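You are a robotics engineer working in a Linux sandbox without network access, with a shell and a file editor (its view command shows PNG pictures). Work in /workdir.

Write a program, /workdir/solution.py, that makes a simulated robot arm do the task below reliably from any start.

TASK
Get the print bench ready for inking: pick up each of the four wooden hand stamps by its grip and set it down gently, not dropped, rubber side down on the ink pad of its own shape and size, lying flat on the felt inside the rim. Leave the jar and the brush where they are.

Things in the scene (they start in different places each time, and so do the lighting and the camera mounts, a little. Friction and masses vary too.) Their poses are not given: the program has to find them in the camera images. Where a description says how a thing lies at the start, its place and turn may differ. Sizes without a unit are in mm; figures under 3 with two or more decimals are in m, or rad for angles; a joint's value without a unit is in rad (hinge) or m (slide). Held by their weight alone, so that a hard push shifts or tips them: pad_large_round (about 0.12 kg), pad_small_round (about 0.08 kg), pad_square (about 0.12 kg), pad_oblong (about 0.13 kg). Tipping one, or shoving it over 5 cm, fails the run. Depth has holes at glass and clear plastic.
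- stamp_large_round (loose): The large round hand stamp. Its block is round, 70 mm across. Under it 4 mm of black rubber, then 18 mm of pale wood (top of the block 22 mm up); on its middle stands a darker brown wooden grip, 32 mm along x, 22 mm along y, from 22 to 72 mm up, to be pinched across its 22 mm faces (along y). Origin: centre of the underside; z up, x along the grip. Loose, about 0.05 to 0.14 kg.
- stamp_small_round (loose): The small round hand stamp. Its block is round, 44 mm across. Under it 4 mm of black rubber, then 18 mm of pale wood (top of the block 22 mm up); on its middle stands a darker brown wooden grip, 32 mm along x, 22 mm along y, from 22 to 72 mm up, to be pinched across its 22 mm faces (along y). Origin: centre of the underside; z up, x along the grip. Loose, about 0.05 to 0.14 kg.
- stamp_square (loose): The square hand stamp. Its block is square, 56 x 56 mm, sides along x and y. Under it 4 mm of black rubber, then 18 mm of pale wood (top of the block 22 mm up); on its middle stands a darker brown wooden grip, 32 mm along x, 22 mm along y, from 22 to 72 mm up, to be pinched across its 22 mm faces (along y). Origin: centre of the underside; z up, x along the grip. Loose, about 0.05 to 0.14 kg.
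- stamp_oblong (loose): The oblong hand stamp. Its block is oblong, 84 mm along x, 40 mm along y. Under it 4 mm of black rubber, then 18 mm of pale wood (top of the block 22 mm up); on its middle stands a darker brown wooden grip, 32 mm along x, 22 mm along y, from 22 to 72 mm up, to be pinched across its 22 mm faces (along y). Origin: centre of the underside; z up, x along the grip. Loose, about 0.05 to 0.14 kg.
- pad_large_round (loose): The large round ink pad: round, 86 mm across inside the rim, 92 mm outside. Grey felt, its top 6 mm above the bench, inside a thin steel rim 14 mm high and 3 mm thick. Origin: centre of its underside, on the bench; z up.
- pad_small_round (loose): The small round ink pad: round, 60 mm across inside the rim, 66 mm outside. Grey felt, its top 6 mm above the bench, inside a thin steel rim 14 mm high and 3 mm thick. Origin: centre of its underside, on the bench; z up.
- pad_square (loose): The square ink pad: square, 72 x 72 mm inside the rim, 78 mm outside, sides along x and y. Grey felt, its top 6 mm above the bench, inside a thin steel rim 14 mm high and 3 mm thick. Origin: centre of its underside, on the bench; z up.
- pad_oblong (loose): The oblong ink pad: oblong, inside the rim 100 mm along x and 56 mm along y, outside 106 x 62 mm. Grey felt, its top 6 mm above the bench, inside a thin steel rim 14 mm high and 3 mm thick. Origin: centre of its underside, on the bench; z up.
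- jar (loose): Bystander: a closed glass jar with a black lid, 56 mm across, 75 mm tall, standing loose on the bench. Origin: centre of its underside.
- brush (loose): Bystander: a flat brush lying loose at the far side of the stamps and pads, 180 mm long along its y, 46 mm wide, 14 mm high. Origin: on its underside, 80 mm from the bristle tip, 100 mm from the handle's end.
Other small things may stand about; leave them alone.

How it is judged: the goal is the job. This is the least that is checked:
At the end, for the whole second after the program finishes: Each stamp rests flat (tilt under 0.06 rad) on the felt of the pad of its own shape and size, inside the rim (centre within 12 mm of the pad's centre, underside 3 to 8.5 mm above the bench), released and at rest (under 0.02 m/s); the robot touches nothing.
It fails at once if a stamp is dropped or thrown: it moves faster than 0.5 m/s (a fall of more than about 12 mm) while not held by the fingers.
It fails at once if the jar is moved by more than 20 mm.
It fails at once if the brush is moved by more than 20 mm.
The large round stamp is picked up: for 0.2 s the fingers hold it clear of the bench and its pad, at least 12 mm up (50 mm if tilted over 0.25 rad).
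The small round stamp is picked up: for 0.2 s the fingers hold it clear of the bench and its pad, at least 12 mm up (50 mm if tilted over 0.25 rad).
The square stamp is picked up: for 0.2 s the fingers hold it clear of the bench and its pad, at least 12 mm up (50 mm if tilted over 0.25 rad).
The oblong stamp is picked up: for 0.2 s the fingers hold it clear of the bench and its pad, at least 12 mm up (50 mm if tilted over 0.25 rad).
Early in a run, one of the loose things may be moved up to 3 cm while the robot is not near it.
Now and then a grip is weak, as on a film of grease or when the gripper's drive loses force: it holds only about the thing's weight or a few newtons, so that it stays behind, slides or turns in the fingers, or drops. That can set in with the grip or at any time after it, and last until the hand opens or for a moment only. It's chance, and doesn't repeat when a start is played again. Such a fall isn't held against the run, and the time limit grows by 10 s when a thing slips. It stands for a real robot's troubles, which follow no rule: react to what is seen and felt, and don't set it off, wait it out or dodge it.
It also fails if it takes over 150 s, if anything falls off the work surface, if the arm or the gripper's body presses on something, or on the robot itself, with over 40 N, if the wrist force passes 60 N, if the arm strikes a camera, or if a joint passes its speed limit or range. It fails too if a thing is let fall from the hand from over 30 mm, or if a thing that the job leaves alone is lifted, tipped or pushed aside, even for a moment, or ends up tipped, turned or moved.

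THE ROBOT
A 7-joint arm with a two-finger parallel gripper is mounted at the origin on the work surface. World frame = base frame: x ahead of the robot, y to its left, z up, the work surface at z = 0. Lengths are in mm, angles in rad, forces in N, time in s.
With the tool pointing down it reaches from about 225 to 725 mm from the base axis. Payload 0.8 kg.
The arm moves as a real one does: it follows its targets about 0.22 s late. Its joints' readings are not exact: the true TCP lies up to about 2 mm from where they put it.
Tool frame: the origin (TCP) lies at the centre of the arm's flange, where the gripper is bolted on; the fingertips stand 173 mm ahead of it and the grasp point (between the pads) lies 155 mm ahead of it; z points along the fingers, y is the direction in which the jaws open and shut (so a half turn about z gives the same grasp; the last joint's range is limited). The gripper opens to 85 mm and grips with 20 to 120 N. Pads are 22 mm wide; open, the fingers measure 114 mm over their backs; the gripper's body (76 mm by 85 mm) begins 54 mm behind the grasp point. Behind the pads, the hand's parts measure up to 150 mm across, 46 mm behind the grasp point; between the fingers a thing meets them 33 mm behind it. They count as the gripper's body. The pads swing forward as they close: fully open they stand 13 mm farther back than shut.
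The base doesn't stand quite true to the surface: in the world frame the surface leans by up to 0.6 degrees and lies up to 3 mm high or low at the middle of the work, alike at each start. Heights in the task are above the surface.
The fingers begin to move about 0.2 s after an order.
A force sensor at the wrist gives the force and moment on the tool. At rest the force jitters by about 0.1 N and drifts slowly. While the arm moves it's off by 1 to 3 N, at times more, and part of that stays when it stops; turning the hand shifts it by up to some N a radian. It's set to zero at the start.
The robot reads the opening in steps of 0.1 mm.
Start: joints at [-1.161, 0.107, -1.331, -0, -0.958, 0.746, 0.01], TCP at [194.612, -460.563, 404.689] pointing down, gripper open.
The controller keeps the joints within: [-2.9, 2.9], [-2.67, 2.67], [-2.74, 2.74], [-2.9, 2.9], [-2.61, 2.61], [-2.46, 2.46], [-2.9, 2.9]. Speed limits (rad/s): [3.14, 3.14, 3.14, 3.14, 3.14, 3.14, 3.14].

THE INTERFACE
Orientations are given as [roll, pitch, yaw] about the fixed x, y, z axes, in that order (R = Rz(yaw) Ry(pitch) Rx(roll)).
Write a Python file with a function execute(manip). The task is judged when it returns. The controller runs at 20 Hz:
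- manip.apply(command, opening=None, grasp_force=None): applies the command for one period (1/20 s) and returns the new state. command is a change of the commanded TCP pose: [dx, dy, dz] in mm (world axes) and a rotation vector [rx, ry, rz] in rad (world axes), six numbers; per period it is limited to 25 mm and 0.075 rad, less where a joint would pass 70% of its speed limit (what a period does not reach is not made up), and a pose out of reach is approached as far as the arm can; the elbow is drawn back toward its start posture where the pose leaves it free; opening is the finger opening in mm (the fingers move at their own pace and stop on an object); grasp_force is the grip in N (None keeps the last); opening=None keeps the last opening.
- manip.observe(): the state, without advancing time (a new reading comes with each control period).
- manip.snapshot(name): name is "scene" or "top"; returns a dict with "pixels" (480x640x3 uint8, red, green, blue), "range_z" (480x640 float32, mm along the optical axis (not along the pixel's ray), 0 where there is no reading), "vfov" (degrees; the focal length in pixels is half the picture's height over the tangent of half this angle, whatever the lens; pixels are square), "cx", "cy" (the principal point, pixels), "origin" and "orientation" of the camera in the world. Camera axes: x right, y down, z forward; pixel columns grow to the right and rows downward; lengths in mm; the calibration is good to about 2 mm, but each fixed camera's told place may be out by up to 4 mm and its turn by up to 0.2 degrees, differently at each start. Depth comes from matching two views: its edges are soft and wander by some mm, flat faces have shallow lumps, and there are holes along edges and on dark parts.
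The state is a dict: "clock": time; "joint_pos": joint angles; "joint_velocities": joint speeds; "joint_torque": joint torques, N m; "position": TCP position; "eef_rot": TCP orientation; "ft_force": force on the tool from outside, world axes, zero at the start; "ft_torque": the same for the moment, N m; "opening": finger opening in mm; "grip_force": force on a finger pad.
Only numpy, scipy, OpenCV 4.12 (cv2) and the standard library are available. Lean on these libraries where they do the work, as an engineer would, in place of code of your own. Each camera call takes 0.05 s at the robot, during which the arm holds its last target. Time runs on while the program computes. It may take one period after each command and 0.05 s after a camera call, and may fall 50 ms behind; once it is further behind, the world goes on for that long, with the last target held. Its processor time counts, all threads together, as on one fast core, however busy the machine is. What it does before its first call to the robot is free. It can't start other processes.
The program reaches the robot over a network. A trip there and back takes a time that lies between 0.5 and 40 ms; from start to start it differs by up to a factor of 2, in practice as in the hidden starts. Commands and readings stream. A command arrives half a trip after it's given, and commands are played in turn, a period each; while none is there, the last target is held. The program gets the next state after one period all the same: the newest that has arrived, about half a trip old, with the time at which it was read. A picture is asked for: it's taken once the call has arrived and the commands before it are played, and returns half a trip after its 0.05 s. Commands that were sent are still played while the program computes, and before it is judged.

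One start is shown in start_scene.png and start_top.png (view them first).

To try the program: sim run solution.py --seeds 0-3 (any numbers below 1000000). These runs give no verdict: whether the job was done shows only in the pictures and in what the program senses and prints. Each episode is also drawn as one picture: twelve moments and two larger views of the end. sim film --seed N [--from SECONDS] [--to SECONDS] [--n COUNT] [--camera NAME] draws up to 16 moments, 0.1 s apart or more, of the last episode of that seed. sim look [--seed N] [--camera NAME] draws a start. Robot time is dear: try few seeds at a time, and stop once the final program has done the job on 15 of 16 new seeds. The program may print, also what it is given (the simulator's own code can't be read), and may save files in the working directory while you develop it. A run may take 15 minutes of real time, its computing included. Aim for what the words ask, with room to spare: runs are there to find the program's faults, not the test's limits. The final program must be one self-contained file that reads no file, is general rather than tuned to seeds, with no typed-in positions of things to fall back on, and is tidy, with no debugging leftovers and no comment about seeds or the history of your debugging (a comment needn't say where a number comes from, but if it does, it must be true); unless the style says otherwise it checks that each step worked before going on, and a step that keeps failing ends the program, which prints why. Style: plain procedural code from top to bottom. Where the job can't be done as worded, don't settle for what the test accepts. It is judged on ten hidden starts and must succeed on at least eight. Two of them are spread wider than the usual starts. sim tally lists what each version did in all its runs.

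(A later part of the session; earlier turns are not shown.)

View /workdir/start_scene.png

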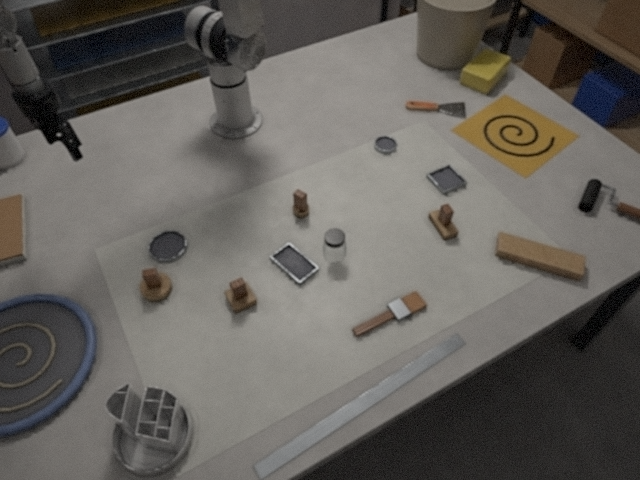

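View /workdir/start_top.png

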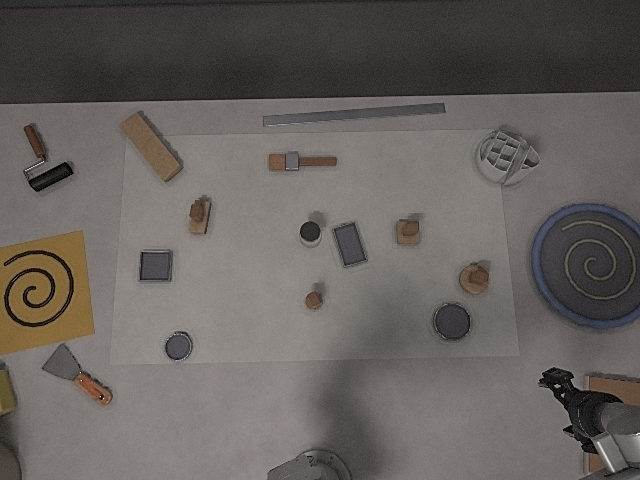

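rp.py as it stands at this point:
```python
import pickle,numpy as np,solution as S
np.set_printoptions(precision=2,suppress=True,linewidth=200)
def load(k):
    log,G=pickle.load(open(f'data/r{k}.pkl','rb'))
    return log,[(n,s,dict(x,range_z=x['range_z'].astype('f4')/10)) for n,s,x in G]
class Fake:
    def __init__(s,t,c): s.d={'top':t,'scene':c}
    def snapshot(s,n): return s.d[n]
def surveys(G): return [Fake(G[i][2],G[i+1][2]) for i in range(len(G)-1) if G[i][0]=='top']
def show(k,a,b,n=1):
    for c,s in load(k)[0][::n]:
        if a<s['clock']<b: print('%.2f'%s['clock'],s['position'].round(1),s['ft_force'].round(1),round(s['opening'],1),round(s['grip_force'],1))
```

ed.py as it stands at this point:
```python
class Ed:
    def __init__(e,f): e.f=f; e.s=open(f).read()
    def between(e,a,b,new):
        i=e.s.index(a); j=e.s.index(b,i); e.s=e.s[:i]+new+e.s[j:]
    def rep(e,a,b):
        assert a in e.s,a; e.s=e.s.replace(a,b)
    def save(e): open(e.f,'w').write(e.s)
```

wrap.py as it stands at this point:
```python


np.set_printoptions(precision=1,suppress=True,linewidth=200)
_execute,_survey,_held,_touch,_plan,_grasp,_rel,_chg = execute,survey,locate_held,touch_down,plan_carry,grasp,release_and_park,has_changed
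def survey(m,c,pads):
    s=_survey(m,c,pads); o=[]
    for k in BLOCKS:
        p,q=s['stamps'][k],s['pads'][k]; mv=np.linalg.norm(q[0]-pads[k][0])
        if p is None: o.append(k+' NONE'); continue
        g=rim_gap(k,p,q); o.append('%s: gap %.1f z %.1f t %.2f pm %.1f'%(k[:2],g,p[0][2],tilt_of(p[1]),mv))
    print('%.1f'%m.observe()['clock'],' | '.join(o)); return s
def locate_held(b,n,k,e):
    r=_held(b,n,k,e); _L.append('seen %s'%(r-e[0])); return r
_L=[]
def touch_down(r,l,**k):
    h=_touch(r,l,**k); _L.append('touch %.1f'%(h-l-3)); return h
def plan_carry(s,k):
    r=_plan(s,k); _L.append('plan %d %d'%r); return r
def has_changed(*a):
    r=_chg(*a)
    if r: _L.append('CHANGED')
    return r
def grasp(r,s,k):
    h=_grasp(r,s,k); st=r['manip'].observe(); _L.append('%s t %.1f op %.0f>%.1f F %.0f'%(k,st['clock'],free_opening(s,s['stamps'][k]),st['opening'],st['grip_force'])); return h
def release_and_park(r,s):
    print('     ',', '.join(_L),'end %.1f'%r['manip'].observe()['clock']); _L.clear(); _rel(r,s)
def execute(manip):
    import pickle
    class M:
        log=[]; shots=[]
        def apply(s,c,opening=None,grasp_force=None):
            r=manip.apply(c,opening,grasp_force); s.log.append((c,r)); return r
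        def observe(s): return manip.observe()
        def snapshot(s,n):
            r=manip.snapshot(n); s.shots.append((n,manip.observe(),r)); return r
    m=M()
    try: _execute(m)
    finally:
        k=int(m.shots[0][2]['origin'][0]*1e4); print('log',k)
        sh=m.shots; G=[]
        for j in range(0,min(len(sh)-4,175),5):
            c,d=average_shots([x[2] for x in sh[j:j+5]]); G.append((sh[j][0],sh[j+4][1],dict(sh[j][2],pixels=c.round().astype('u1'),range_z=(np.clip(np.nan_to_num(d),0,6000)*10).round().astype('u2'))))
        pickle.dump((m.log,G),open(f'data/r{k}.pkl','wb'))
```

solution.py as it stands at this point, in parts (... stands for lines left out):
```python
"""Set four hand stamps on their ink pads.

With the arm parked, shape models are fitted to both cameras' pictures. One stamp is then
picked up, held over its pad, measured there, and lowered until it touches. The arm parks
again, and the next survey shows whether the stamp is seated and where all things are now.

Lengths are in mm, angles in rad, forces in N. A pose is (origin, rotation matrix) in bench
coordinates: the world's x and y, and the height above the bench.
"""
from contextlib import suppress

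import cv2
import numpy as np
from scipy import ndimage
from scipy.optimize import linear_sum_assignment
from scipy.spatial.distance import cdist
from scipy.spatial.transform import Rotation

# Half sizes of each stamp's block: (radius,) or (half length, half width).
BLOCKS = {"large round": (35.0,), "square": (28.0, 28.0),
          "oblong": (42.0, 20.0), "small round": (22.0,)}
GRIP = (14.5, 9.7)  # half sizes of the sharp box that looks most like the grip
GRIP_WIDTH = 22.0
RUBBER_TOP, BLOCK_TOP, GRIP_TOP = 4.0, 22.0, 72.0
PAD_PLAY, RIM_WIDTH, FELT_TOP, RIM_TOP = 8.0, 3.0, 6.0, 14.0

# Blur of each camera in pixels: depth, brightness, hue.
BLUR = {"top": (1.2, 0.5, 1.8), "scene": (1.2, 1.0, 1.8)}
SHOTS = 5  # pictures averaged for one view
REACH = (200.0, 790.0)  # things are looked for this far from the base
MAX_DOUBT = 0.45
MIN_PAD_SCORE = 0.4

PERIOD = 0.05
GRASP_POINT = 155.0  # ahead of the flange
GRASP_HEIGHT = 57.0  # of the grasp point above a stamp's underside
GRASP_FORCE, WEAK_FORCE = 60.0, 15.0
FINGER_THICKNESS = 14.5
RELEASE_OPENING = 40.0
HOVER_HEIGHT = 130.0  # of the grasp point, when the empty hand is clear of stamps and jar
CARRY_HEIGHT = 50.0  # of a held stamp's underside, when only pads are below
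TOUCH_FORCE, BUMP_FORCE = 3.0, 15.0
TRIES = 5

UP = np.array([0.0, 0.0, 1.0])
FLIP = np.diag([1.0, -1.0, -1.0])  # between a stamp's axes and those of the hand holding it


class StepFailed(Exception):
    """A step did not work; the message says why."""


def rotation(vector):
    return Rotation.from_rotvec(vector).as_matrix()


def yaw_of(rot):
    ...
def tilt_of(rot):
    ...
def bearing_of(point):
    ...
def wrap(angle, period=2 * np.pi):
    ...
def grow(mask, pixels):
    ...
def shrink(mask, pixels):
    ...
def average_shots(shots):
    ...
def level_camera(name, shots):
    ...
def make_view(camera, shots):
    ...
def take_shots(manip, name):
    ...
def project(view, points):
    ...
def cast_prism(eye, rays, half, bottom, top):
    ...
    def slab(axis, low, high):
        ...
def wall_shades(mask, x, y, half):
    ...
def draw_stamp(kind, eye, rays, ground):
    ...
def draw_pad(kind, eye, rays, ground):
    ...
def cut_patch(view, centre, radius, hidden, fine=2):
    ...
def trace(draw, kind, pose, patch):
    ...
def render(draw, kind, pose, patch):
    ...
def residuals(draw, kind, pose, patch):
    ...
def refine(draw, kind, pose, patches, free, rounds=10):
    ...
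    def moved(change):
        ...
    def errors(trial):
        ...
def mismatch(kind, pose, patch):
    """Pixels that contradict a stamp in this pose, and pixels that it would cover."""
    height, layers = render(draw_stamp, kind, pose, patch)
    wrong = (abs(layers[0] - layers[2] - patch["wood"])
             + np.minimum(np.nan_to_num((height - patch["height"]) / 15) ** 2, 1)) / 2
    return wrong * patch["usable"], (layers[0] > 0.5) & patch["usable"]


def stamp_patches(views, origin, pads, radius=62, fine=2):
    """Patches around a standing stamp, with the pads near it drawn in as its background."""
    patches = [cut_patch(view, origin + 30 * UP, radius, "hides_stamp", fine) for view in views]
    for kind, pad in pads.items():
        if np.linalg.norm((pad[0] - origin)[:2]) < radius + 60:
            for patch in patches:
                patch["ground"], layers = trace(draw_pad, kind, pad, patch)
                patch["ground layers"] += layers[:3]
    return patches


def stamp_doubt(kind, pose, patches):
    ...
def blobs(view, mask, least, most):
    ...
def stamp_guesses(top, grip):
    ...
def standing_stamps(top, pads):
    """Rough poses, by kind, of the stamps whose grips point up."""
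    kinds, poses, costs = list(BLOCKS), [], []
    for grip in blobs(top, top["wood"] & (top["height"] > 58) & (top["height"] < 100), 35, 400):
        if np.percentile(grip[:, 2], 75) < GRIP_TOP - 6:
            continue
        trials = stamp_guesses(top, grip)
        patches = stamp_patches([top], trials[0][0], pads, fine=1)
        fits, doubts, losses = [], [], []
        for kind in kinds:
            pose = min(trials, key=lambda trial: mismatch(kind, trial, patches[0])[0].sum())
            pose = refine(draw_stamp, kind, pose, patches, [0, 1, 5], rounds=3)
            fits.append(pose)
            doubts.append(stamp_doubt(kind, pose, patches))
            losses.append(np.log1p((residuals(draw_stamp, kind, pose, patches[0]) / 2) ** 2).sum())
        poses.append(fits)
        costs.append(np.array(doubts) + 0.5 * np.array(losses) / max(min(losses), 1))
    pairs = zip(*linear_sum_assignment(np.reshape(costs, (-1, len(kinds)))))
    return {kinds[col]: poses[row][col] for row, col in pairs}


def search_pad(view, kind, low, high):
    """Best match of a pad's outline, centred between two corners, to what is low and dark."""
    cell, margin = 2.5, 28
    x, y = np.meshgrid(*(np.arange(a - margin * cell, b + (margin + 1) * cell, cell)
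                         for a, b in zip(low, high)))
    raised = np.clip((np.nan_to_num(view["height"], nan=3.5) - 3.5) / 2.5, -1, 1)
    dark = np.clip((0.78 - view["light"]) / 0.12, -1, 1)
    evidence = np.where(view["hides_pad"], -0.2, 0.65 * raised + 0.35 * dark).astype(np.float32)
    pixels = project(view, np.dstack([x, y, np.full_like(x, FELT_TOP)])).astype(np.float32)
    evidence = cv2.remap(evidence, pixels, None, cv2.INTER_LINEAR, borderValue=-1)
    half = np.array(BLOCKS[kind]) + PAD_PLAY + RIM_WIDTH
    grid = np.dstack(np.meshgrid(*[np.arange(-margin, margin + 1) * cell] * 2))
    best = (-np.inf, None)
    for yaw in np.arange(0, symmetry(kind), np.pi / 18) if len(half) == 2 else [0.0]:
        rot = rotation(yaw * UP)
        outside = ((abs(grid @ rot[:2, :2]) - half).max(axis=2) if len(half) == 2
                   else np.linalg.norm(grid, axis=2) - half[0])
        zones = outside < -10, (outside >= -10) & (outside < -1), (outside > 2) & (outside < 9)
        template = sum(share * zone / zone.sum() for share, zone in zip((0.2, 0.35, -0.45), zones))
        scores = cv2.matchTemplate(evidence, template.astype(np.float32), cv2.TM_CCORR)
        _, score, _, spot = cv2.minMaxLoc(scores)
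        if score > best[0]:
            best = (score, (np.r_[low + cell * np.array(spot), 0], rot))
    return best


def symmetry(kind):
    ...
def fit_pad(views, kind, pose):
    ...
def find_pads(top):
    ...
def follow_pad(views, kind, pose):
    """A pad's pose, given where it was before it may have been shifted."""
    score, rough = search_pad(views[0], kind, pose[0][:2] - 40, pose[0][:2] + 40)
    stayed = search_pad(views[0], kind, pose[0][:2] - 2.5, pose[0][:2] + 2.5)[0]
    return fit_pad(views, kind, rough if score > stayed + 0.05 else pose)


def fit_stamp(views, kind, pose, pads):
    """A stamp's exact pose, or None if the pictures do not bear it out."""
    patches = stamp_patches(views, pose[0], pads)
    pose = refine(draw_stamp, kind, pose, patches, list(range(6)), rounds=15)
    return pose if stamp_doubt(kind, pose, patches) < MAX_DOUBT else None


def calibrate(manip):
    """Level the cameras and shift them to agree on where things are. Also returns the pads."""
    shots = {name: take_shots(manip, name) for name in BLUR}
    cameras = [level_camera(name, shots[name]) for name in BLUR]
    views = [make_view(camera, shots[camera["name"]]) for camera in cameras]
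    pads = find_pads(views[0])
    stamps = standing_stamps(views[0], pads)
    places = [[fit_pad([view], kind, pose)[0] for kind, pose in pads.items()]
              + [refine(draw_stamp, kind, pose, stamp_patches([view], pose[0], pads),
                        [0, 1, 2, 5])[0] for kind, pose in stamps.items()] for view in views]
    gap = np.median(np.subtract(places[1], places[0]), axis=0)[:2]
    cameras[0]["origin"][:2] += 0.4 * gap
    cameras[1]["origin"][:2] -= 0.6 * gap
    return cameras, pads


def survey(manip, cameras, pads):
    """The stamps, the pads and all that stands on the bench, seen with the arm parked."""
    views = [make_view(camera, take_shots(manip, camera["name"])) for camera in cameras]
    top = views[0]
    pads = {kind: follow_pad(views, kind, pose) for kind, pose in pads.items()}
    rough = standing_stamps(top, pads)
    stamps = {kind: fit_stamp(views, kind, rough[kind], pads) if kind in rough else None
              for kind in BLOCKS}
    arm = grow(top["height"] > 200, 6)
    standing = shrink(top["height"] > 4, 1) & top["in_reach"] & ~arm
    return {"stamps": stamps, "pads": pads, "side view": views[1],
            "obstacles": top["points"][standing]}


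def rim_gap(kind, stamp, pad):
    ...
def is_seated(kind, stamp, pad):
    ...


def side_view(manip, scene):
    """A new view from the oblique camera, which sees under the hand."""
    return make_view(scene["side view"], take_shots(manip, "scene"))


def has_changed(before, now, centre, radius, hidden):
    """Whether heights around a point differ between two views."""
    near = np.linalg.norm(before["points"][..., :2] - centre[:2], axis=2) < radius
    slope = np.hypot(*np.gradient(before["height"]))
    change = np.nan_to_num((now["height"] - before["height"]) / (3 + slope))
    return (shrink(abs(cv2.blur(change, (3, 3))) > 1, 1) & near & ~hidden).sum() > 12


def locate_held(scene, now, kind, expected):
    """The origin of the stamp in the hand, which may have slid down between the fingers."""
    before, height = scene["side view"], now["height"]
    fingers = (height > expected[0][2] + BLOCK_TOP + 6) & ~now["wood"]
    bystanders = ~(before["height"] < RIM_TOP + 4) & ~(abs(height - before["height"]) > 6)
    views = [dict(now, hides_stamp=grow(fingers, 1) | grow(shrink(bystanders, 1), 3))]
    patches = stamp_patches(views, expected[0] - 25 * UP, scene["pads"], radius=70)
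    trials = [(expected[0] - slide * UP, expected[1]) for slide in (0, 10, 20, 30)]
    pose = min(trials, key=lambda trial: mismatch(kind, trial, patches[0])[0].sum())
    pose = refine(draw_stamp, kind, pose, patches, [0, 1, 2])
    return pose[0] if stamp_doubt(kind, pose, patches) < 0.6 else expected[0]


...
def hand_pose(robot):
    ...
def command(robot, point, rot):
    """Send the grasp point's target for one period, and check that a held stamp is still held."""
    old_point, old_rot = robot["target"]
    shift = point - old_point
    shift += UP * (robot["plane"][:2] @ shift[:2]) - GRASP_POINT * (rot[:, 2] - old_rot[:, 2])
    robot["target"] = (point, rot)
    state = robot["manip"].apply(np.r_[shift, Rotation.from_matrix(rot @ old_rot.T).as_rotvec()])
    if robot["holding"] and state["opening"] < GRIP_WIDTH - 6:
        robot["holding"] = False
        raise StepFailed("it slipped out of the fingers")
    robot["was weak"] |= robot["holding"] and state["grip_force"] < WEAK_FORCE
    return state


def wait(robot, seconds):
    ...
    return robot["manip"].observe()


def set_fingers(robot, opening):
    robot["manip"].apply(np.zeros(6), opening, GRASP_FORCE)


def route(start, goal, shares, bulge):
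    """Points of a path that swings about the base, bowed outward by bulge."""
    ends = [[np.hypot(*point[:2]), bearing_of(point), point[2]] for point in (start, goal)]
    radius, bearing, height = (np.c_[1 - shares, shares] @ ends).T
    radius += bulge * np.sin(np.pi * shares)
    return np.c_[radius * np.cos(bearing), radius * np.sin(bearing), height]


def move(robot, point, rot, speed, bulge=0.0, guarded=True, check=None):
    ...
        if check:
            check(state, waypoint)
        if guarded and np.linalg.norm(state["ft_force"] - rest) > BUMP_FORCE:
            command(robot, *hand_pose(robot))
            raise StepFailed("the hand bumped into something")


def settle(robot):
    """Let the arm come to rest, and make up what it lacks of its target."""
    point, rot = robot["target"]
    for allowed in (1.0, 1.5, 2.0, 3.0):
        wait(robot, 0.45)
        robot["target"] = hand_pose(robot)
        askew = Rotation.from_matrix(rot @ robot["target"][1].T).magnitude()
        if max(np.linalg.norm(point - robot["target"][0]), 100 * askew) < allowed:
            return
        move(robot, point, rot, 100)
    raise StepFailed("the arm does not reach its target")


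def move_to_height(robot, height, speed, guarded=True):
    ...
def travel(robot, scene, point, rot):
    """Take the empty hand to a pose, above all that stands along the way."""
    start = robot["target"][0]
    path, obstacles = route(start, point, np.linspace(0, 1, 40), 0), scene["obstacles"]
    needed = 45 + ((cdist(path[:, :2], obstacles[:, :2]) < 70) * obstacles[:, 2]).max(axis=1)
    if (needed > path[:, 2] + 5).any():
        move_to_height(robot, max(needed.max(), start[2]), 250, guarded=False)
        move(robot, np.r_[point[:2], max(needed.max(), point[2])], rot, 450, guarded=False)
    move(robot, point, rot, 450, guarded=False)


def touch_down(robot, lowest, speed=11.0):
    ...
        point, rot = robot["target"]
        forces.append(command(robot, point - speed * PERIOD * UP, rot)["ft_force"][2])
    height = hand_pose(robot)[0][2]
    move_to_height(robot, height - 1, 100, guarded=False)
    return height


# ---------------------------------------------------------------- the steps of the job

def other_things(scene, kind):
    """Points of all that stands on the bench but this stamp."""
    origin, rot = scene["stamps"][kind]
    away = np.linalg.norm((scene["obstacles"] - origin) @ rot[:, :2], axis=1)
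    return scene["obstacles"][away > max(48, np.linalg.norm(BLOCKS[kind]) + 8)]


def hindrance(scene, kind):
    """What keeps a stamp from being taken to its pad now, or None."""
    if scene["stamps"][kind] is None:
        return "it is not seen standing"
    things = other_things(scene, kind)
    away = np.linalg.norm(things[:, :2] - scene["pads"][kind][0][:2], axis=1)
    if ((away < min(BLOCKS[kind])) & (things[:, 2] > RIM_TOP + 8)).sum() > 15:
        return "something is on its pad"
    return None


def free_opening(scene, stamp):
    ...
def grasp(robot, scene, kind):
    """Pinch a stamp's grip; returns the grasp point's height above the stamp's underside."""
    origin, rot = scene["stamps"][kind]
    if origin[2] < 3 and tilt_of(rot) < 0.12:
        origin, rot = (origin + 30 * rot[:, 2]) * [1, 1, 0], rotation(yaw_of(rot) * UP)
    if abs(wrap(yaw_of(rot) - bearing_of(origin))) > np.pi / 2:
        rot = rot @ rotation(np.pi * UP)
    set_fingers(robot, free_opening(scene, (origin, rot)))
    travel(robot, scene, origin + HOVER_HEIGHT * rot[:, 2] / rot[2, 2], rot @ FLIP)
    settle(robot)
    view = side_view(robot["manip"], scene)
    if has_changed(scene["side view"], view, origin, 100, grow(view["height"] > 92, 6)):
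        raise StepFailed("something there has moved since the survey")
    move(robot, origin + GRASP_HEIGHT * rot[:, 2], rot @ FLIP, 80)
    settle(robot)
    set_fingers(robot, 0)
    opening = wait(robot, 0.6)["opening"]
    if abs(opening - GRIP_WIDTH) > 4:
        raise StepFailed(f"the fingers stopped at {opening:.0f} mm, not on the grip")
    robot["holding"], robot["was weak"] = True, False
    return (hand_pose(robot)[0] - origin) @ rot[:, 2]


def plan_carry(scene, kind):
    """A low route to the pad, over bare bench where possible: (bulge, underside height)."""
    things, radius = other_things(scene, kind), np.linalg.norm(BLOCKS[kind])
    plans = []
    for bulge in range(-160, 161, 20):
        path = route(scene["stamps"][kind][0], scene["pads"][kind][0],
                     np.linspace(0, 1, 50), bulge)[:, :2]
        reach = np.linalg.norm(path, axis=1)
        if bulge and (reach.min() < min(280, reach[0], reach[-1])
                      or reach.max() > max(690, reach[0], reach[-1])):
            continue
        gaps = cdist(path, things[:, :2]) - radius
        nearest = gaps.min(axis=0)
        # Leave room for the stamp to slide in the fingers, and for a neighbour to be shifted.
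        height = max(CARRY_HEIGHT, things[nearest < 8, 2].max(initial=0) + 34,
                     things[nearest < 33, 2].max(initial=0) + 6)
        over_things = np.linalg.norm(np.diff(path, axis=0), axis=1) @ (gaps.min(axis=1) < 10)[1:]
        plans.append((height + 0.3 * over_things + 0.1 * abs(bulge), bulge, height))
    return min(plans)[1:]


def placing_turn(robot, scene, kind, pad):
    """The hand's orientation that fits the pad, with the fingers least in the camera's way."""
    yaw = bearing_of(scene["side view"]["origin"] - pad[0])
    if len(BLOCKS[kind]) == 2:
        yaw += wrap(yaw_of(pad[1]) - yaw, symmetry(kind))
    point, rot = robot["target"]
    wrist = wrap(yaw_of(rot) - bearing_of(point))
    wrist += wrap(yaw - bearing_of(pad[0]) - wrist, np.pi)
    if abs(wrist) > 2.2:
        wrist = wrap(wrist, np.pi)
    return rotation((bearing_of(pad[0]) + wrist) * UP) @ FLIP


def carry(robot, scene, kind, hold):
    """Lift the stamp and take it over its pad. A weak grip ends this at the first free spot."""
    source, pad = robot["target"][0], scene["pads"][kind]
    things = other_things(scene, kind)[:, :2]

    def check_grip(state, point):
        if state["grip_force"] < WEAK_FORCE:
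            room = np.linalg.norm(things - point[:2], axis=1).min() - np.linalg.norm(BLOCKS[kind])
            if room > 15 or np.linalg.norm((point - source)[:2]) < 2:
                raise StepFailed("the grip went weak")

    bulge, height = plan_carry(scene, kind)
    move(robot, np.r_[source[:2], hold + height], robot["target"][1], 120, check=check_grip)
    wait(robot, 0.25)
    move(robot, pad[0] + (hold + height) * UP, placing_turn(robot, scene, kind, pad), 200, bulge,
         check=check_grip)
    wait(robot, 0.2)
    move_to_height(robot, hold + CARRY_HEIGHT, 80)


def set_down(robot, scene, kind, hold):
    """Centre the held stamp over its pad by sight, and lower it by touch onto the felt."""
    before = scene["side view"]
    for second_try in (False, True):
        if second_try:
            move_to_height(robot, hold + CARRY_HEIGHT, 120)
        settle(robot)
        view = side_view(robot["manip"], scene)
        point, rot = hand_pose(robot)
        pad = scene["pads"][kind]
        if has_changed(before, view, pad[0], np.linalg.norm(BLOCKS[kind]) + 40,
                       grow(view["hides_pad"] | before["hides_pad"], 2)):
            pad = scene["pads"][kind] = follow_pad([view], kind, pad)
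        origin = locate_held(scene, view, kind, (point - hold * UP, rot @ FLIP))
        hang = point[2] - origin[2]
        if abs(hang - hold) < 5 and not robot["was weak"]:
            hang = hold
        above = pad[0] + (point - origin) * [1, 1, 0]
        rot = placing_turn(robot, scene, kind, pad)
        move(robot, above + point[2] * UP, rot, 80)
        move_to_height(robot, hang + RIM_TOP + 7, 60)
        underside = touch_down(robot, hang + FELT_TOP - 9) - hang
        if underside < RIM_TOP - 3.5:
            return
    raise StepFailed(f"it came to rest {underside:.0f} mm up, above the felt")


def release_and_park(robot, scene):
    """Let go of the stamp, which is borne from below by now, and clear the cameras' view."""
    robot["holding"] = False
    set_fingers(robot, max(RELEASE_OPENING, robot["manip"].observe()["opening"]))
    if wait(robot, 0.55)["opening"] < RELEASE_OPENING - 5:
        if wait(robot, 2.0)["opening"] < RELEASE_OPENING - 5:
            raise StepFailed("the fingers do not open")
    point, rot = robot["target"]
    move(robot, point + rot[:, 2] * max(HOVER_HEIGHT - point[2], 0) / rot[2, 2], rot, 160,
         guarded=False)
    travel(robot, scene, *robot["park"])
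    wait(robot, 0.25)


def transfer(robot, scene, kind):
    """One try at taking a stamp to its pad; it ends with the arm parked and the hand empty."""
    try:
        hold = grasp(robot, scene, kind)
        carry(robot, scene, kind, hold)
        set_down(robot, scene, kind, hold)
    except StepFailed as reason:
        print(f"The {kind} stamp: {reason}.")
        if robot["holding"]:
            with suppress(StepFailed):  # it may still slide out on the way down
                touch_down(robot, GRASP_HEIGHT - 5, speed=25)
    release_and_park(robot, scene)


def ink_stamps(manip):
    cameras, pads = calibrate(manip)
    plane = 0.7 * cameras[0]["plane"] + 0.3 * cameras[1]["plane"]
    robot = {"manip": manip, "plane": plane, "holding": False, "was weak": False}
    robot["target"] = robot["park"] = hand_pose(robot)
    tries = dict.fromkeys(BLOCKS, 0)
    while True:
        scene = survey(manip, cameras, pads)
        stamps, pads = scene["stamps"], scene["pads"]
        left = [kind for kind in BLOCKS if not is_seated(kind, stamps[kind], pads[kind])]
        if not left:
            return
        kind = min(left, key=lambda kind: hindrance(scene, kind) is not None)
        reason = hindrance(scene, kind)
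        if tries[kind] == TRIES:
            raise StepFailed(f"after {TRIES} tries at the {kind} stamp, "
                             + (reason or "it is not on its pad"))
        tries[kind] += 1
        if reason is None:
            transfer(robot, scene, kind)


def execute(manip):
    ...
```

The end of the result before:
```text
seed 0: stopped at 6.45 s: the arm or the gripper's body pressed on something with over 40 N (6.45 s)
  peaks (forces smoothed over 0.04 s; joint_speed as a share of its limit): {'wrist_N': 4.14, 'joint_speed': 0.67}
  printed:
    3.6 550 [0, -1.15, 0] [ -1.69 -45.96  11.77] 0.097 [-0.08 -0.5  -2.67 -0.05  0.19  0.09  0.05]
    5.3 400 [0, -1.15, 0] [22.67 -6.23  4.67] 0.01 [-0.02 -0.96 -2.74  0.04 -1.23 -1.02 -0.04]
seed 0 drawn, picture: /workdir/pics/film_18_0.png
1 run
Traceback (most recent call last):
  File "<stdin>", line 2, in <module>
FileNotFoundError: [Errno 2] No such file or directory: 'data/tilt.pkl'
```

```bash
cd /workdir; python3 - <<'E'
from rp import *
L=[s for k in(2,3,3108875,2958665) for c,s in load(k)[0][::20]]
d=155*S.rotation(np.array([0,-1.15,0]))@S.FLIP[:,2]
L+=[dict(joint_pos=[-0.02,-0.96,-2.74,0.04,-1.23,-1.02,-0.04],position=np.array([422.67,-6.23,134.67])-d)]*3
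q=np.array([s['joint_pos'] for s in L]);p=np.array([s['position'] for s in L])
a=np.cumsum(q[:,[1,2,4,5]]*[1,-1,-1,1],1); w=p[:,2]+1j*(p[:,0]*np.cos(q[:,0])+p[:,1]*np.sin(q[:,0]))
A=np.c_[np.ones(len(a)),np.exp(1j*a)]; x=np.linalg.lstsq(A,w,rcond=None)[0]; print(x,abs(A@x-w).max())
x=np.linalg.lstsq(A[:-3],w[:-3],rcond=None)[0]; print(x,abs(A@x-w)[:-3].max(), abs(A@x-w)[-1]); print(q[:-3].min(0),q[:-3].max(0), np.ptp(-p[:,0]*np.sin(q[:,0])+p[:,1]*np.cos(q[:,0])),np.mean(-p[:,0]*np.sin(q[:,0])+p[:,1]*np.cos(q[:,0])))
for k,kind in((3108875,'small round'),(2,'square')):
    G=load(k)[1];F=surveys(G);c,p=S.calibrate(F[0]);sc=S.survey(F[0],c,p)
    for n,s,x in G[3:8]:
        if n=='scene':
            v=S.make_view(c[1],[x]); print(k,s['clock'],S.has_changed(sc['side view'],v,sc['stamps'][kind][0],100,S.grow(v['height']>92,6)))
E
```

View /workdir/pics/film_18_0.png

```text
[279.61-0.16j 300.12-0.j   392.47-0.j   116.36+0.j   140.15-0.18j] 0.1023615927353029
[279.76+0.25j 300.12+0.j   392.45-0.01j 116.37-0.j   140.3 +0.23j] 0.09778710353974565 0.4675333009700669
[-1.16 -0.36 -1.99 -0.01 -1.08  0.39 -1.79] [ 0.78  0.87 -0.71  0.01 -0.59  0.98  1.25] 6.049270693356832 -4.961618897402422
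3108875 2.0333 False
3108875 6.5667 True
3108875 13.125 True
3108875 19.6 True
2 2.0833 False
2 6.3583 True
2 15.675 True
2 21.9083 True
```

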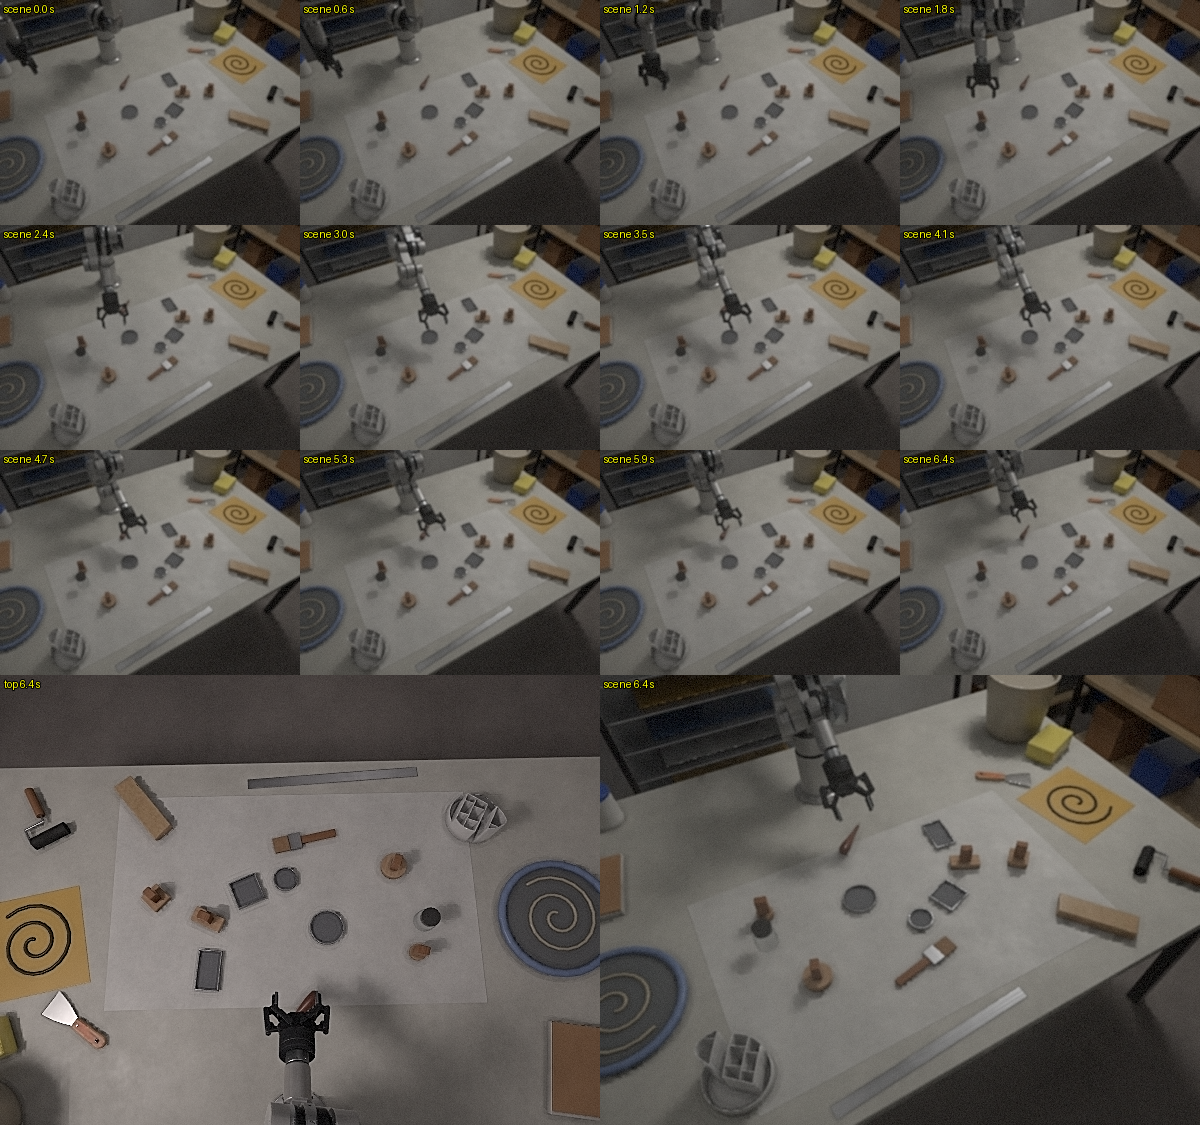

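```bash
cd /workdir; python3 - <<'E'
from ed import Ed
e=Ed('solution.py')
e.rep('from scipy import ndimage\n','from scipy import ndimage, sparse\n')
e.rep('from scipy.spatial.distance','from scipy.sparse.csgraph import dijkstra\nfrom scipy.spatial.distance')
e.rep('from contextlib import suppress\n','from contextlib import suppress\nfrom itertools import product\n')
e.rep('where all things are now.\n','where all things are now.\nA stamp that has slipped and toppled is first stood up on a free spot of the bench.\n')
e.rep('GRIP_WIDTH = 22.0','GRIP_LENGTH, GRIP_WIDTH = 32.0, 22.0')
e.between('PERIOD = 0.05','UP = np','''PERIOD = 0.05
GRASP_POINT = 155.0  # ahead of the flange
# The arm as two links between shoulder and wrist, and the wrist's distance to the grasp point.
SHOULDER_HEIGHT, UPPER_ARM, FOREARM, HAND_LENGTH = 280.0, 300.0, 500.0, 295.0
FINGER_THICKNESS = 14.5
GRASP_HEIGHT = 56.0  # of the grasp point above a stamp's underside
HOVER_HEIGHT = 130.0  # of the grasp point, when the empty hand is clear of stamps and jar
TURN_HEIGHT = 160.0  # of the grasp point, when a toppled stamp is turned in the air
# Heights of a carried stamp's underside: so low that it stays between the fingers if it slides.
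OVER_BENCH, OVER_PAD = 20.0, 29.0
LOOK_HEIGHT = 65.0  # a stamp held this high leaves its pad in view
GRASP_FORCE, WEAK_FORCE = 60.0, 35.0
TOUCH_FORCE, BUMP_FORCE = 3.0, 15.0
TOPPLED_TILT = 0.9
EARLY_SECONDS = 30.0  # until then, allow for a thing being shifted after a survey
TRIES = 6

''')
# perception
e.rep('''def stamp_patches(views, origin, pads, radius=62, fine=2):
    """Patches around a standing stamp, with the pads near it drawn in as its background."""
    patches = [cut_patch(view, origin + 30 * UP,''','''def middle_of(stamp):
    return stamp[0] + 30 * stamp[1][:, 2]


def stamp_patches(views, pose, pads, radius=62, fine=2):
    """Patches around a stamp, with the pads near it drawn in as its background."""
    patches = [cut_patch(view, middle_of(pose),''')
e.rep('(pad[0] - origin)[:2]) < radius + 60','(pad[0] - middle_of(pose))[:2]) < radius + 60')
e.rep('[top], trials[0][0], pads','[top], trials[0], pads'); e.rep('[view], pose[0], pads','[view], pose, pads')
e.rep('''    patches = stamp_patches(views, expected[0] - 25 * UP, scene["pads"], radius=70)
    trials = [(expected[0] - slide * UP, expected[1]) for slide in (0, 10, 20, 30)]
''','''    trials = [(expected[0] - slide * UP, expected[1]) for slide in (0, 8, 16, 24)]
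    patches = stamp_patches(views, trials[-1], scene["pads"], radius=70)
''')
e.rep('def search_pad','''def toppled_stamp(top, kind, others, pads):
    """The few best rough poses of a stamp on its side, among the wood that is no other stamp."""
    mask = top["wood"] & (top["height"] > RIM_TOP + 3) & (top["height"] < 100)
    for other, pose in others.items():
        mask &= ~is_part_of(other, pose, top["points"])
    guesses = []
    for points in blobs(top, mask, 100, 900):
        if points[:, 2].max() < 33:
            continue
        trials = []
        for side, heading in product((0, 1), np.arange(24) * np.pi / 12):
            block = BLOCKS[kind][-side]
            dip = np.arctan2(block - GRIP[side], GRIP_TOP - BLOCK_TOP)
            rot = Rotation.from_euler("ZYZ", [heading, np.pi / 2 + dip, side * np.pi / 2])
            middle = np.r_[points[:, :2].mean(axis=0), block * np.cos(dip) - 8 * np.sin(dip)]
            trials.append((middle - rot.apply(30 * UP), rot.as_matrix()))
        patches = stamp_patches([top], trials[0], pads, fine=1)
        guesses += [(stamp_doubt(kind, trial, patches), trial) for trial in trials]
    return [pose for _, pose in sorted(guesses, key=lambda guess: guess[0])[:4]]


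def is_part_of(kind, pose, points):
    """Which points belong to a stamp, its soft edges in the depth picture included."""
    local = (points - pose[0]) @ pose[1]
    half = BLOCKS[kind]
    beside = (np.linalg.norm(local[..., :2], axis=-1) - half[0] if len(half) == 1
              else (abs(local[..., :2]) - half).max(axis=-1))
    along = local[..., 2]
    block = (beside < 9) & (along < BLOCK_TOP + 12)
    grip = (np.linalg.norm(local[..., :2], axis=-1) < 42) & (along < GRIP_TOP + 12)
    return (block | grip) & (along > -32)


def search_pad''')
e.between('def fit_stamp','def calibrate','''def fit_stamp(views, kind, pose, pads):
    """The doubt that remains after fitting a stamp, and its pose."""
    patches = stamp_patches(views, pose, pads)
    pose = refine(draw_stamp, kind, pose, patches, list(range(6)), rounds=15)
    return stamp_doubt(kind, pose, patches), pose


def find_stamps(views, pads):
    """Each stamp's pose, or None where the pictures bear none out."""
    fits = {kind: fit_stamp(views, kind, pose, pads)
            for kind, pose in standing_stamps(views[0], pads).items()}
    stamps = {kind: pose for kind, (doubt, pose) in fits.items() if doubt < CLEAR_DOUBT}
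    for kind in BLOCKS:
        if kind not in stamps:
            rivals = [fit_stamp(views, kind, pose, pads)
                      for pose in toppled_stamp(views[0], kind, stamps, pads)]
            rivals = [rival for rival in rivals if rival[0] < CLEAR_DOUBT]
            doubt, pose = min(rivals + [fits.get(kind, (np.inf, None))], key=lambda fit: fit[0])
            if doubt < MAX_DOUBT:
                stamps[kind] = pose
    return {kind: stamps.get(kind) for kind in BLOCKS}


''')
e.rep('MAX_DOUBT = 0.45','CLEAR_DOUBT, MAX_DOUBT = 0.3, 0.45')
e.between('    rough = standing_stamps(top, pads)','    arm = grow','')
e.rep('{"stamps": stamps, "pads"','{"stamps": find_stamps(views, pads), "pads"')
e.rep('"obstacles": top["points"][standing]}','"obstacles": top["points"][standing],\n            "early": manip.observe()["clock"] < EARLY_SECONDS}')
# motion
e.between('    if robot["holding"] and state','def wait','''    if robot["held width"]:
        robot["was weak"] |= state["grip_force"] < WEAK_FORCE
        if state["opening"] < robot["held width"] - 6:
            robot["held width"] = None
            raise StepFailed("it slipped out of the fingers")
    return state


''')
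e.between('def route(','def settle','''def route(start, goal):
    """Points of a path that swings about the base."""
    ends = [[np.hypot(*point[:2]), bearing_of(point), point[2]] for point in (start, goal)]
    radius, bearing, height = np.linspace(*ends, 40).T
    return np.c_[radius * np.cos(bearing), radius * np.sin(bearing), height]


def poses_along(path, start_rot, goal_rot, shares):
    """Poses at shares of a path's length. The hand turns relative to the arm, the shorter way."""
    marks = np.cumsum(np.r_[0, np.linalg.norm(np.diff(path, axis=0), axis=1) + 1e-6])
    points = np.array([np.interp(shares * marks[-1], marks, axis) for axis in path.T]).T
    first = rotation(-bearing_of(path[0]) * UP) @ start_rot
    last = rotation(-bearing_of(path[-1]) * UP) @ goal_rot
    turn = Rotation.from_matrix(last @ first.T).as_rotvec()
    rots = rotation(np.outer(bearing_of(points.T), UP)) @ rotation(np.outer(shares, turn)) @ first
    return points, rots


def halt(robot):
    """Take back the part of the motion that the arm has not made yet."""
    point, rot = hand_pose(robot)
    command(robot, (point + robot["target"][0]) / 2, robot["target"][1])
    move(robot, point, rot, 400, guarded=False)


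def follow(robot, path, rot, speed, guarded=True, check=None):
    """Move smoothly along a path while turning to rot; check is called every period."""
    start_rot = robot["target"][1]
    samples = Rotation.from_matrix(poses_along(path, start_rot, rot, np.linspace(0, 1, 21))[1])
    length = np.linalg.norm(np.diff(path, axis=0), axis=1).sum()
    angle = 20 * (samples[1:] * samples[:-1].inv()).magnitude().max()
    swing = abs(bearing_of(path[-1]) - bearing_of(path[0]))
    seconds = max(length / speed, angle / 1.3, swing / 1.3, (angle + swing) / 2.1)
    ramp = np.hanning(int(min(4 + length / 15 + 8 * angle, 13)))[1:-1]
    shares = np.cumsum(np.convolve(np.ones(int(seconds / PERIOD) + 1), ramp))
    rest = robot["manip"].observe()["ft_force"]
    for pose in zip(*poses_along(path, start_rot, rot, shares / shares[-1])):
        state = command(robot, *pose)
        if guarded and np.linalg.norm(state["ft_force"] - rest) > BUMP_FORCE:
            halt(robot)
            raise StepFailed("the hand bumped into something")
        if check:
            check()


def move(robot, point, rot, speed, guarded=True, check=None):
    follow(robot, route(robot["target"][0], point), rot, speed, guarded, check)


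''')
e.rep('route(start, point, np.linspace(0, 1, 40), 0)','route(start, point)')
e.rep('# ---------------------------------------------------------------- the steps of the job','''def pinch(robot, point, rot, width):
    """Move the open fingers around a grip of this width and close them on it."""
    move(robot, point, rot, 80)
    settle(robot)
    set_fingers(robot, 0)
    opening = wait(robot, 0.6)["opening"]
    if abs(opening - width) > 4:
        raise StepFailed(f"the fingers stopped at {opening:.0f} mm, not on the grip")
    robot["held width"], robot["was weak"] = width, False


# ---------------------------------------------------------------- taking a stamp to its pad''')
e.between('    origin, rot = scene["stamps"][kind]\n    away','def hindrance','''    return scene["obstacles"][~is_part_of(kind, scene["stamps"][kind], scene["obstacles"])]


''')
e.rep('"it is not seen standing"\n','"it is not to be seen"\n    if tilt_of(scene["stamps"][kind][1]) > TOPPLED_TILT:\n        return None\n')
e.between('    move(robot, origin + GRASP_HEIGHT','    return (hand_pose','    pinch(robot, origin + GRASP_HEIGHT * rot[:, 2], rot @ FLIP, GRIP_WIDTH)\n')
e.between('def plan_carry','def placing_turn','''def cheapest_path(cost, start, goal):
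    """The cells of the cheapest way across a grid."""
    index = np.arange(cost.size).reshape(cost.shape)
    pairs = [(index[1:], index[:-1], 1), (index[:, 1:], index[:, :-1], 1),
             (index[1:, 1:], index[:-1, :-1], 2 ** 0.5), (index[1:, :-1], index[:-1, 1:], 2 ** 0.5)]
    graph = sum(sparse.csr_matrix(((cost.flat[a] + cost.flat[b]).ravel() * step,
                                   (a.ravel(), b.ravel())), shape=(cost.size, cost.size))
                for a, b, step in pairs)
    onward = dijkstra(graph, False, index[tuple(goal)], return_predecessors=True)[1]
    cells = [index[tuple(start)]]
    while onward[cells[-1]] >= 0:
        cells.append(onward[cells[-1]])
    return np.column_stack(np.unravel_index(cells, cost.shape))


def plan_carry(scene, kind, start):
    """A path for the stamp's underside to its pad: low, and over bare bench where possible."""
    cell, corner = 6.0, np.array([-30, -REACH[1] - 30])
    goal, radius = scene["pads"][kind][0], np.linalg.norm(BLOCKS[kind])

    def cells(points):
        return np.round((points[..., :2] - corner) / cell).astype(int)

    def highest_within(distance):
        size = 2 * round(distance / cell) + 1
        return cv2.dilate(heights, cv2.getStructuringElement(cv2.MORPH_ELLIPSE, (size, size)))

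    things = other_things(scene, kind)
    heights = np.zeros(cells(np.full(2, REACH[1] + 30)), np.float32)
    np.maximum.at(heights, tuple(cells(things).T), things[:, 2])
    below, beside = highest_within(radius + 8), highest_within(radius + 33)
    needed = np.select([below > RIM_TOP + 6, below > 0], [below + 22, OVER_PAD], OVER_BENCH)
    needed = np.maximum(needed, highest_within(80) - 65)  # for the hand's wide part
    if scene["early"]:
        needed = np.maximum(needed, beside + 5)
    reach = np.linalg.norm(np.moveaxis(np.indices(heights.shape), 0, 2) * cell + corner, axis=2)
    cost = 1 + np.sqrt(needed - OVER_BENCH) + beside / 75 + 30 * ((reach < 270) | (reach > 710))
    way = cheapest_path(ndimage.gaussian_filter(cost, 2), cells(start), cells(goal))
    way = ndimage.gaussian_filter1d(way * cell + corner, 4, axis=0, mode="nearest")
    way = np.vstack([start[:2], way, goal[:2]])
    needed = needed[tuple(cells(way).T)]
    needed[0], needed[-1] = max(needed[0], start[2] + OVER_BENCH), max(needed[-1], OVER_PAD)
    return np.c_[way, (needed - 1.2 * cdist(way, way)).max(axis=1)]


''')
e.between('def carry(','        origin = locate_held','''def carry(robot, scene, kind, hold):
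    """Lift the stamp and take it over its pad. A weak grip ends this at the first free spot."""
    source, rot = robot["target"]
    things = other_things(scene, kind)[:, :2]

    def check_grip():
        if robot["was weak"]:
            point = hand_pose(robot)[0]
            room = np.linalg.norm(things - point[:2], axis=1).min() - np.linalg.norm(BLOCKS[kind])
            if room > 5 or np.linalg.norm((point - source)[:2]) < 5:
                halt(robot)
                raise StepFailed("the grip went weak")

    path = plan_carry(scene, kind, source - hold * UP) + hold * UP
    move(robot, path[0], rot, 100, check=check_grip)
    wait(robot, 0.15)
    follow(robot, path, placing_turn(robot, scene, kind, scene["pads"][kind]), 130,
           check=check_grip)
    wait(robot, 0.15)
    move_to_height(robot, hold + OVER_PAD, 70)


def set_down(robot, scene, kind, hold):
    """Centre the held stamp over its pad by sight, and lower it by touch onto the felt."""
    before, pad = scene["side view"], scene["pads"][kind]
    for second_try in (False, True):
        if second_try:
            move_to_height(robot, robot["target"][0][2] + 20, 100)
        settle(robot)
        view = side_view(robot["manip"], scene)
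        if has_changed(before, view, pad[0], np.linalg.norm(BLOCKS[kind]) + 40,
                       grow(view["hides_pad"] | before["hides_pad"], 1)):
            move_to_height(robot, hold + LOOK_HEIGHT, 100)
            settle(robot)
            view = side_view(robot["manip"], scene)
            pad = scene["pads"][kind] = follow_pad([view], kind, pad)
        point, rot = hand_pose(robot)
''')
e.rep('''        move(robot, above + point[2] * UP, rot, 80)
''','''        move_to_height(robot, max(point[2], hang + RIM_TOP + 7), 60)
        move(robot, above + robot["target"][0][2] * UP, rot, 80)
''')
e.between('def release_and_park','def ink_stamps','''# ---------------------------------------------------------------- standing a toppled stamp up

def arm_can_hold(point, rot):
    """Whether a hand pose keeps the arm from folding, stretching out or flipping its wrist."""
    wrist = point - HAND_LENGTH * rot[:, 2] - SHOULDER_HEIGHT * UP
    span = np.linalg.norm(wrist)
    if not 330 < span < 760:
        return False
    droop = np.arccos((FOREARM ** 2 + span ** 2 - UPPER_ARM ** 2) / (2 * FOREARM * span))
    forearm = Rotation.from_euler("ZY", [bearing_of(wrist), np.arccos(wrist[2] / span) + droop])
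    hand = forearm.as_matrix().T @ rot
    roll, spin = np.arctan2(hand[1, 2], hand[0, 2]), np.arctan2(hand[2, 1], hand[2, 0])
    return abs(roll) < 1.6 and 0.45 < tilt_of(hand) < 2.2 and abs(spin) < 2.6


def arm_can_move(start, goal):
    poses = poses_along(route(start[0], goal[0]), start[1], goal[1], np.linspace(1, 0, 16))
    return all(arm_can_hold(*pose) for pose in zip(*poses))


def hand_is_clear(things, point, rot, opening):
    """Whether the hand and wrist, as a stack of boxes, stay off everything on the bench."""
    columns = np.vstack([things * [1, 1, share] for share in (1, 0.7, 0.4)])
    x, y, ahead = ((columns - point) @ rot).T
    boxes = [(18, -19, 11, opening / 2 + FINGER_THICKNESS), (-19, -54, 22, 75),
             (-54, -155, 46, 65), (-155, -380, 65, 85)]
    return not any(((ahead < front + 3) & (ahead > back)
                    & (abs(x) < half_x + 4) & (abs(y) < half_y + 4)).any()
                   for front, back, half_x, half_y in boxes)


def leaning_hand(heading, lean, spin):
    """A hand that leans toward a heading, with its jaws level."""
    return Rotation.from_euler("ZYZ", [heading, lean, spin]).as_matrix() @ FLIP


def raised(pose):
    return np.r_[pose[0][:2], TURN_HEIGHT], pose[1]


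def plan_righting(robot, scene, kind, opening):
    """Hand poses to take a toppled stamp by its grip and to put it down again.

    It is put down standing if the hand can lean far enough, else lying side-on to the arm,
    from where it can be stood up next time.
    """
    origin, rot = scene["stamps"][kind]
    axis, tilt, things = rot[:, 2], tilt_of(rot), other_things(scene, kind)
    spots = np.array([[reach * np.cos(bearing), reach * np.sin(bearing)] for reach, bearing
                      in product(range(340, 640, 50), np.arange(-0.8, 0.85, 0.1))])
    spots = spots[cdist(spots, things[:, :2]).min(axis=1) > 75]
    spots = spots[np.argsort(np.linalg.norm(spots - origin[:2], axis=1))[:25]]
    leans = [(tilt - rest, True) for rest in (1.05, 1.15, 1.25)] + [(0.35, False), (0.1, False)]
    for (lean, stand), tip_height, spin in product(leans, (5, 11), (0, np.pi)):
        hand = leaning_hand(bearing_of(axis), lean, spin)
        point = origin + (50 if stand else 58) * axis
        lowest = tip_height + 18 * np.cos(lean) + 11 * abs(np.sin(lean))
        take = (point + hand[:, 2] * max(lowest - point[2], 0) / hand[2, 2], hand)
        if not (arm_can_hold(*take) and arm_can_move(robot["park"], raised(take))
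                and hand_is_clear(things, *take, opening)):
            continue
        for spot, aside in product(spots, (1.6, -1.6, 1.2, -1.2, 2.0, -2.0)):
            height = (take[0] - origin) @ axis if stand else take[0][2]
            put = (np.r_[spot, height],
                   leaning_hand(bearing_of(spot) + aside, lean - tilt * stand, spin))
            if (arm_can_hold(*put) and arm_can_move(raised(take), raised(put))
                    and arm_can_move(raised(put), robot["park"])
                    and hand_is_clear(things, *put, opening)):
                return take, put
    raise StepFailed("it has toppled where the hand cannot get at its grip")


def right_stamp(robot, scene, kind):
    """Take a toppled stamp by whichever faces of its grip are at the sides, and turn it."""
    rot = scene["stamps"][kind][1]
    width = GRIP_LENGTH if abs(rot[2, 0]) < abs(rot[2, 1]) else GRIP_WIDTH
    take, put = plan_righting(robot, scene, kind, width + 20)
    set_fingers(robot, width + 20)
    travel(robot, scene, *raised(take))
    settle(robot)
    pinch(robot, *take, width)
    move(robot, *raised(take), 150)
    move(robot, *raised(put), 200)
    settle(robot)
    move(robot, put[0] + 22 * UP, put[1], 80)
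    touch_down(robot, put[0][2] - 20, speed=16)


# ---------------------------------------------------------------- the job

def release_and_park(robot, scene):
    """Let go of the stamp, which is borne from below by now, and clear the cameras' view."""
    opening = max((robot["held width"] or GRIP_WIDTH) + 18, robot["manip"].observe()["opening"] + 4)
    robot["held width"] = None
    set_fingers(robot, opening)
    if wait(robot, 0.55)["opening"] < opening - 6 and wait(robot, 2)["opening"] < opening - 6:
        raise StepFailed("the fingers do not open")
    move_to_height(robot, max(HOVER_HEIGHT, robot["target"][0][2]), 160, guarded=False)
    travel(robot, scene, *robot["park"])
    wait(robot, 0.25)


def attempt(robot, scene, kind):
    """One go at a stamp; it ends with the arm parked and the hand empty."""
    try:
        if tilt_of(scene["stamps"][kind][1]) > TOPPLED_TILT:
            right_stamp(robot, scene, kind)
        else:
            hold = grasp(robot, scene, kind)
            carry(robot, scene, kind, hold)
            set_down(robot, scene, kind, hold)
    except StepFailed as reason:
        print(f"The {kind} stamp: {reason}.")
        if robot["held width"]:
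            with suppress(StepFailed):  # it may still slide out on the way down
                touch_down(robot, GRASP_HEIGHT - 5, speed=25)
    release_and_park(robot, scene)


''')
e.rep('transfer(robot, scene, kind)','attempt(robot, scene, kind)'); e.rep('"holding": False','"held width": None')
e.save()
e=Ed('wrap.py')
e.between('def plan_carry','def has_ch','''def plan_carry(*a):
    r=_plan(*a); _L.append('plan len %d max %d high %.2f'%(np.linalg.norm(np.diff(r,axis=0),axis=1).sum(),r[:,2].max(),(r[:,2]>33).mean())); return r
_pr=plan_righting
def plan_righting(*a):
    r=_pr(*a); _L.append('RIGHT %s op %d take %s %.2f put %s %.2f'%(a[2],a[3],r[0][0],np.pi-tilt_of(r[0][1]),r[1][0],np.pi-tilt_of(r[1][1]))); return r
''')
e.rep("print('log',k)","q=np.array([s['joint_pos'] for c,s in m.log]); print('log',k,q.min(0),q.max(0))")
e.save()
E
grep -n 'holding"\|CARRY_HEIGHT\|RELEASE_OP' solution.py
cat > t8.py <<'E'
from rp import *
import time
S.SHOTS=1
fs=S.fit_stamp
def f(*a):
    r=fs(*a); D.append((a[1][:2],round(float(r[0]),2))); return r
S.fit_stamp=f
for k in(2,3):
    log,G=load(k); F=surveys(G); c,p=S.calibrate(F[0])
    park=(np.array([194,-458,245.]),S.rotation(-1.17*S.UP)@S.FLIP)
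    for x in F[1:6]:
        D=[];t=time.time(); sc=S.survey(x,c,p); p=sc['pads']; print(round(time.time()-t,1),D)
    for kind,q in sc['stamps'].items():
        if q is None: print(kind,None); continue
        print(kind,q[0],q[1][2],'tilt %.2f heading rel %.2f'%(S.tilt_of(q[1]),S.wrap(S.bearing_of(q[1][:,2])-S.bearing_of(q[0]))))
        if S.tilt_of(q[1])>.9:
            t=time.time()
            try: a,b=S.plan_righting({'park':park},sc,kind,52 if abs(q[1][2,0])<abs(q[1][2,1]) else 42); print('   ',a[0],np.pi-S.tilt_of(a[1]),b[0],np.pi-S.tilt_of(b[1]),time.time()-t)
            except S.StepFailed as e: print('   ',e,time.time()-t)
    sc=S.survey(F[1],c,S.calibrate(F[0])[1])
    for kind,q in sc['stamps'].items():
        t=time.time(); r=S.plan_carry(sc,kind,q[0]); print(kind,len(r),r[::6,2].round(),round(time.time()-t,2))
E
OPENBLAS_NUM_THREADS=1 python3 t8.py
```

```text
Traceback (most recent call last):
  File "/workdir/t8.py", line 12, in <module>
    D=[];t=time.time(); sc=S.survey(x,c,p); p=sc['pads']; print(round(time.time()-t,1),D)
                           ~~~~~~~~^^^^^^^
  File "/workdir/solution.py", line 489, in survey
    "early": manip.observe()["clock"] < EARLY_SECONDS}
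             ^^^^^^^^^^^^^
AttributeError: 'Fake' object has no attribute 'observe'
```

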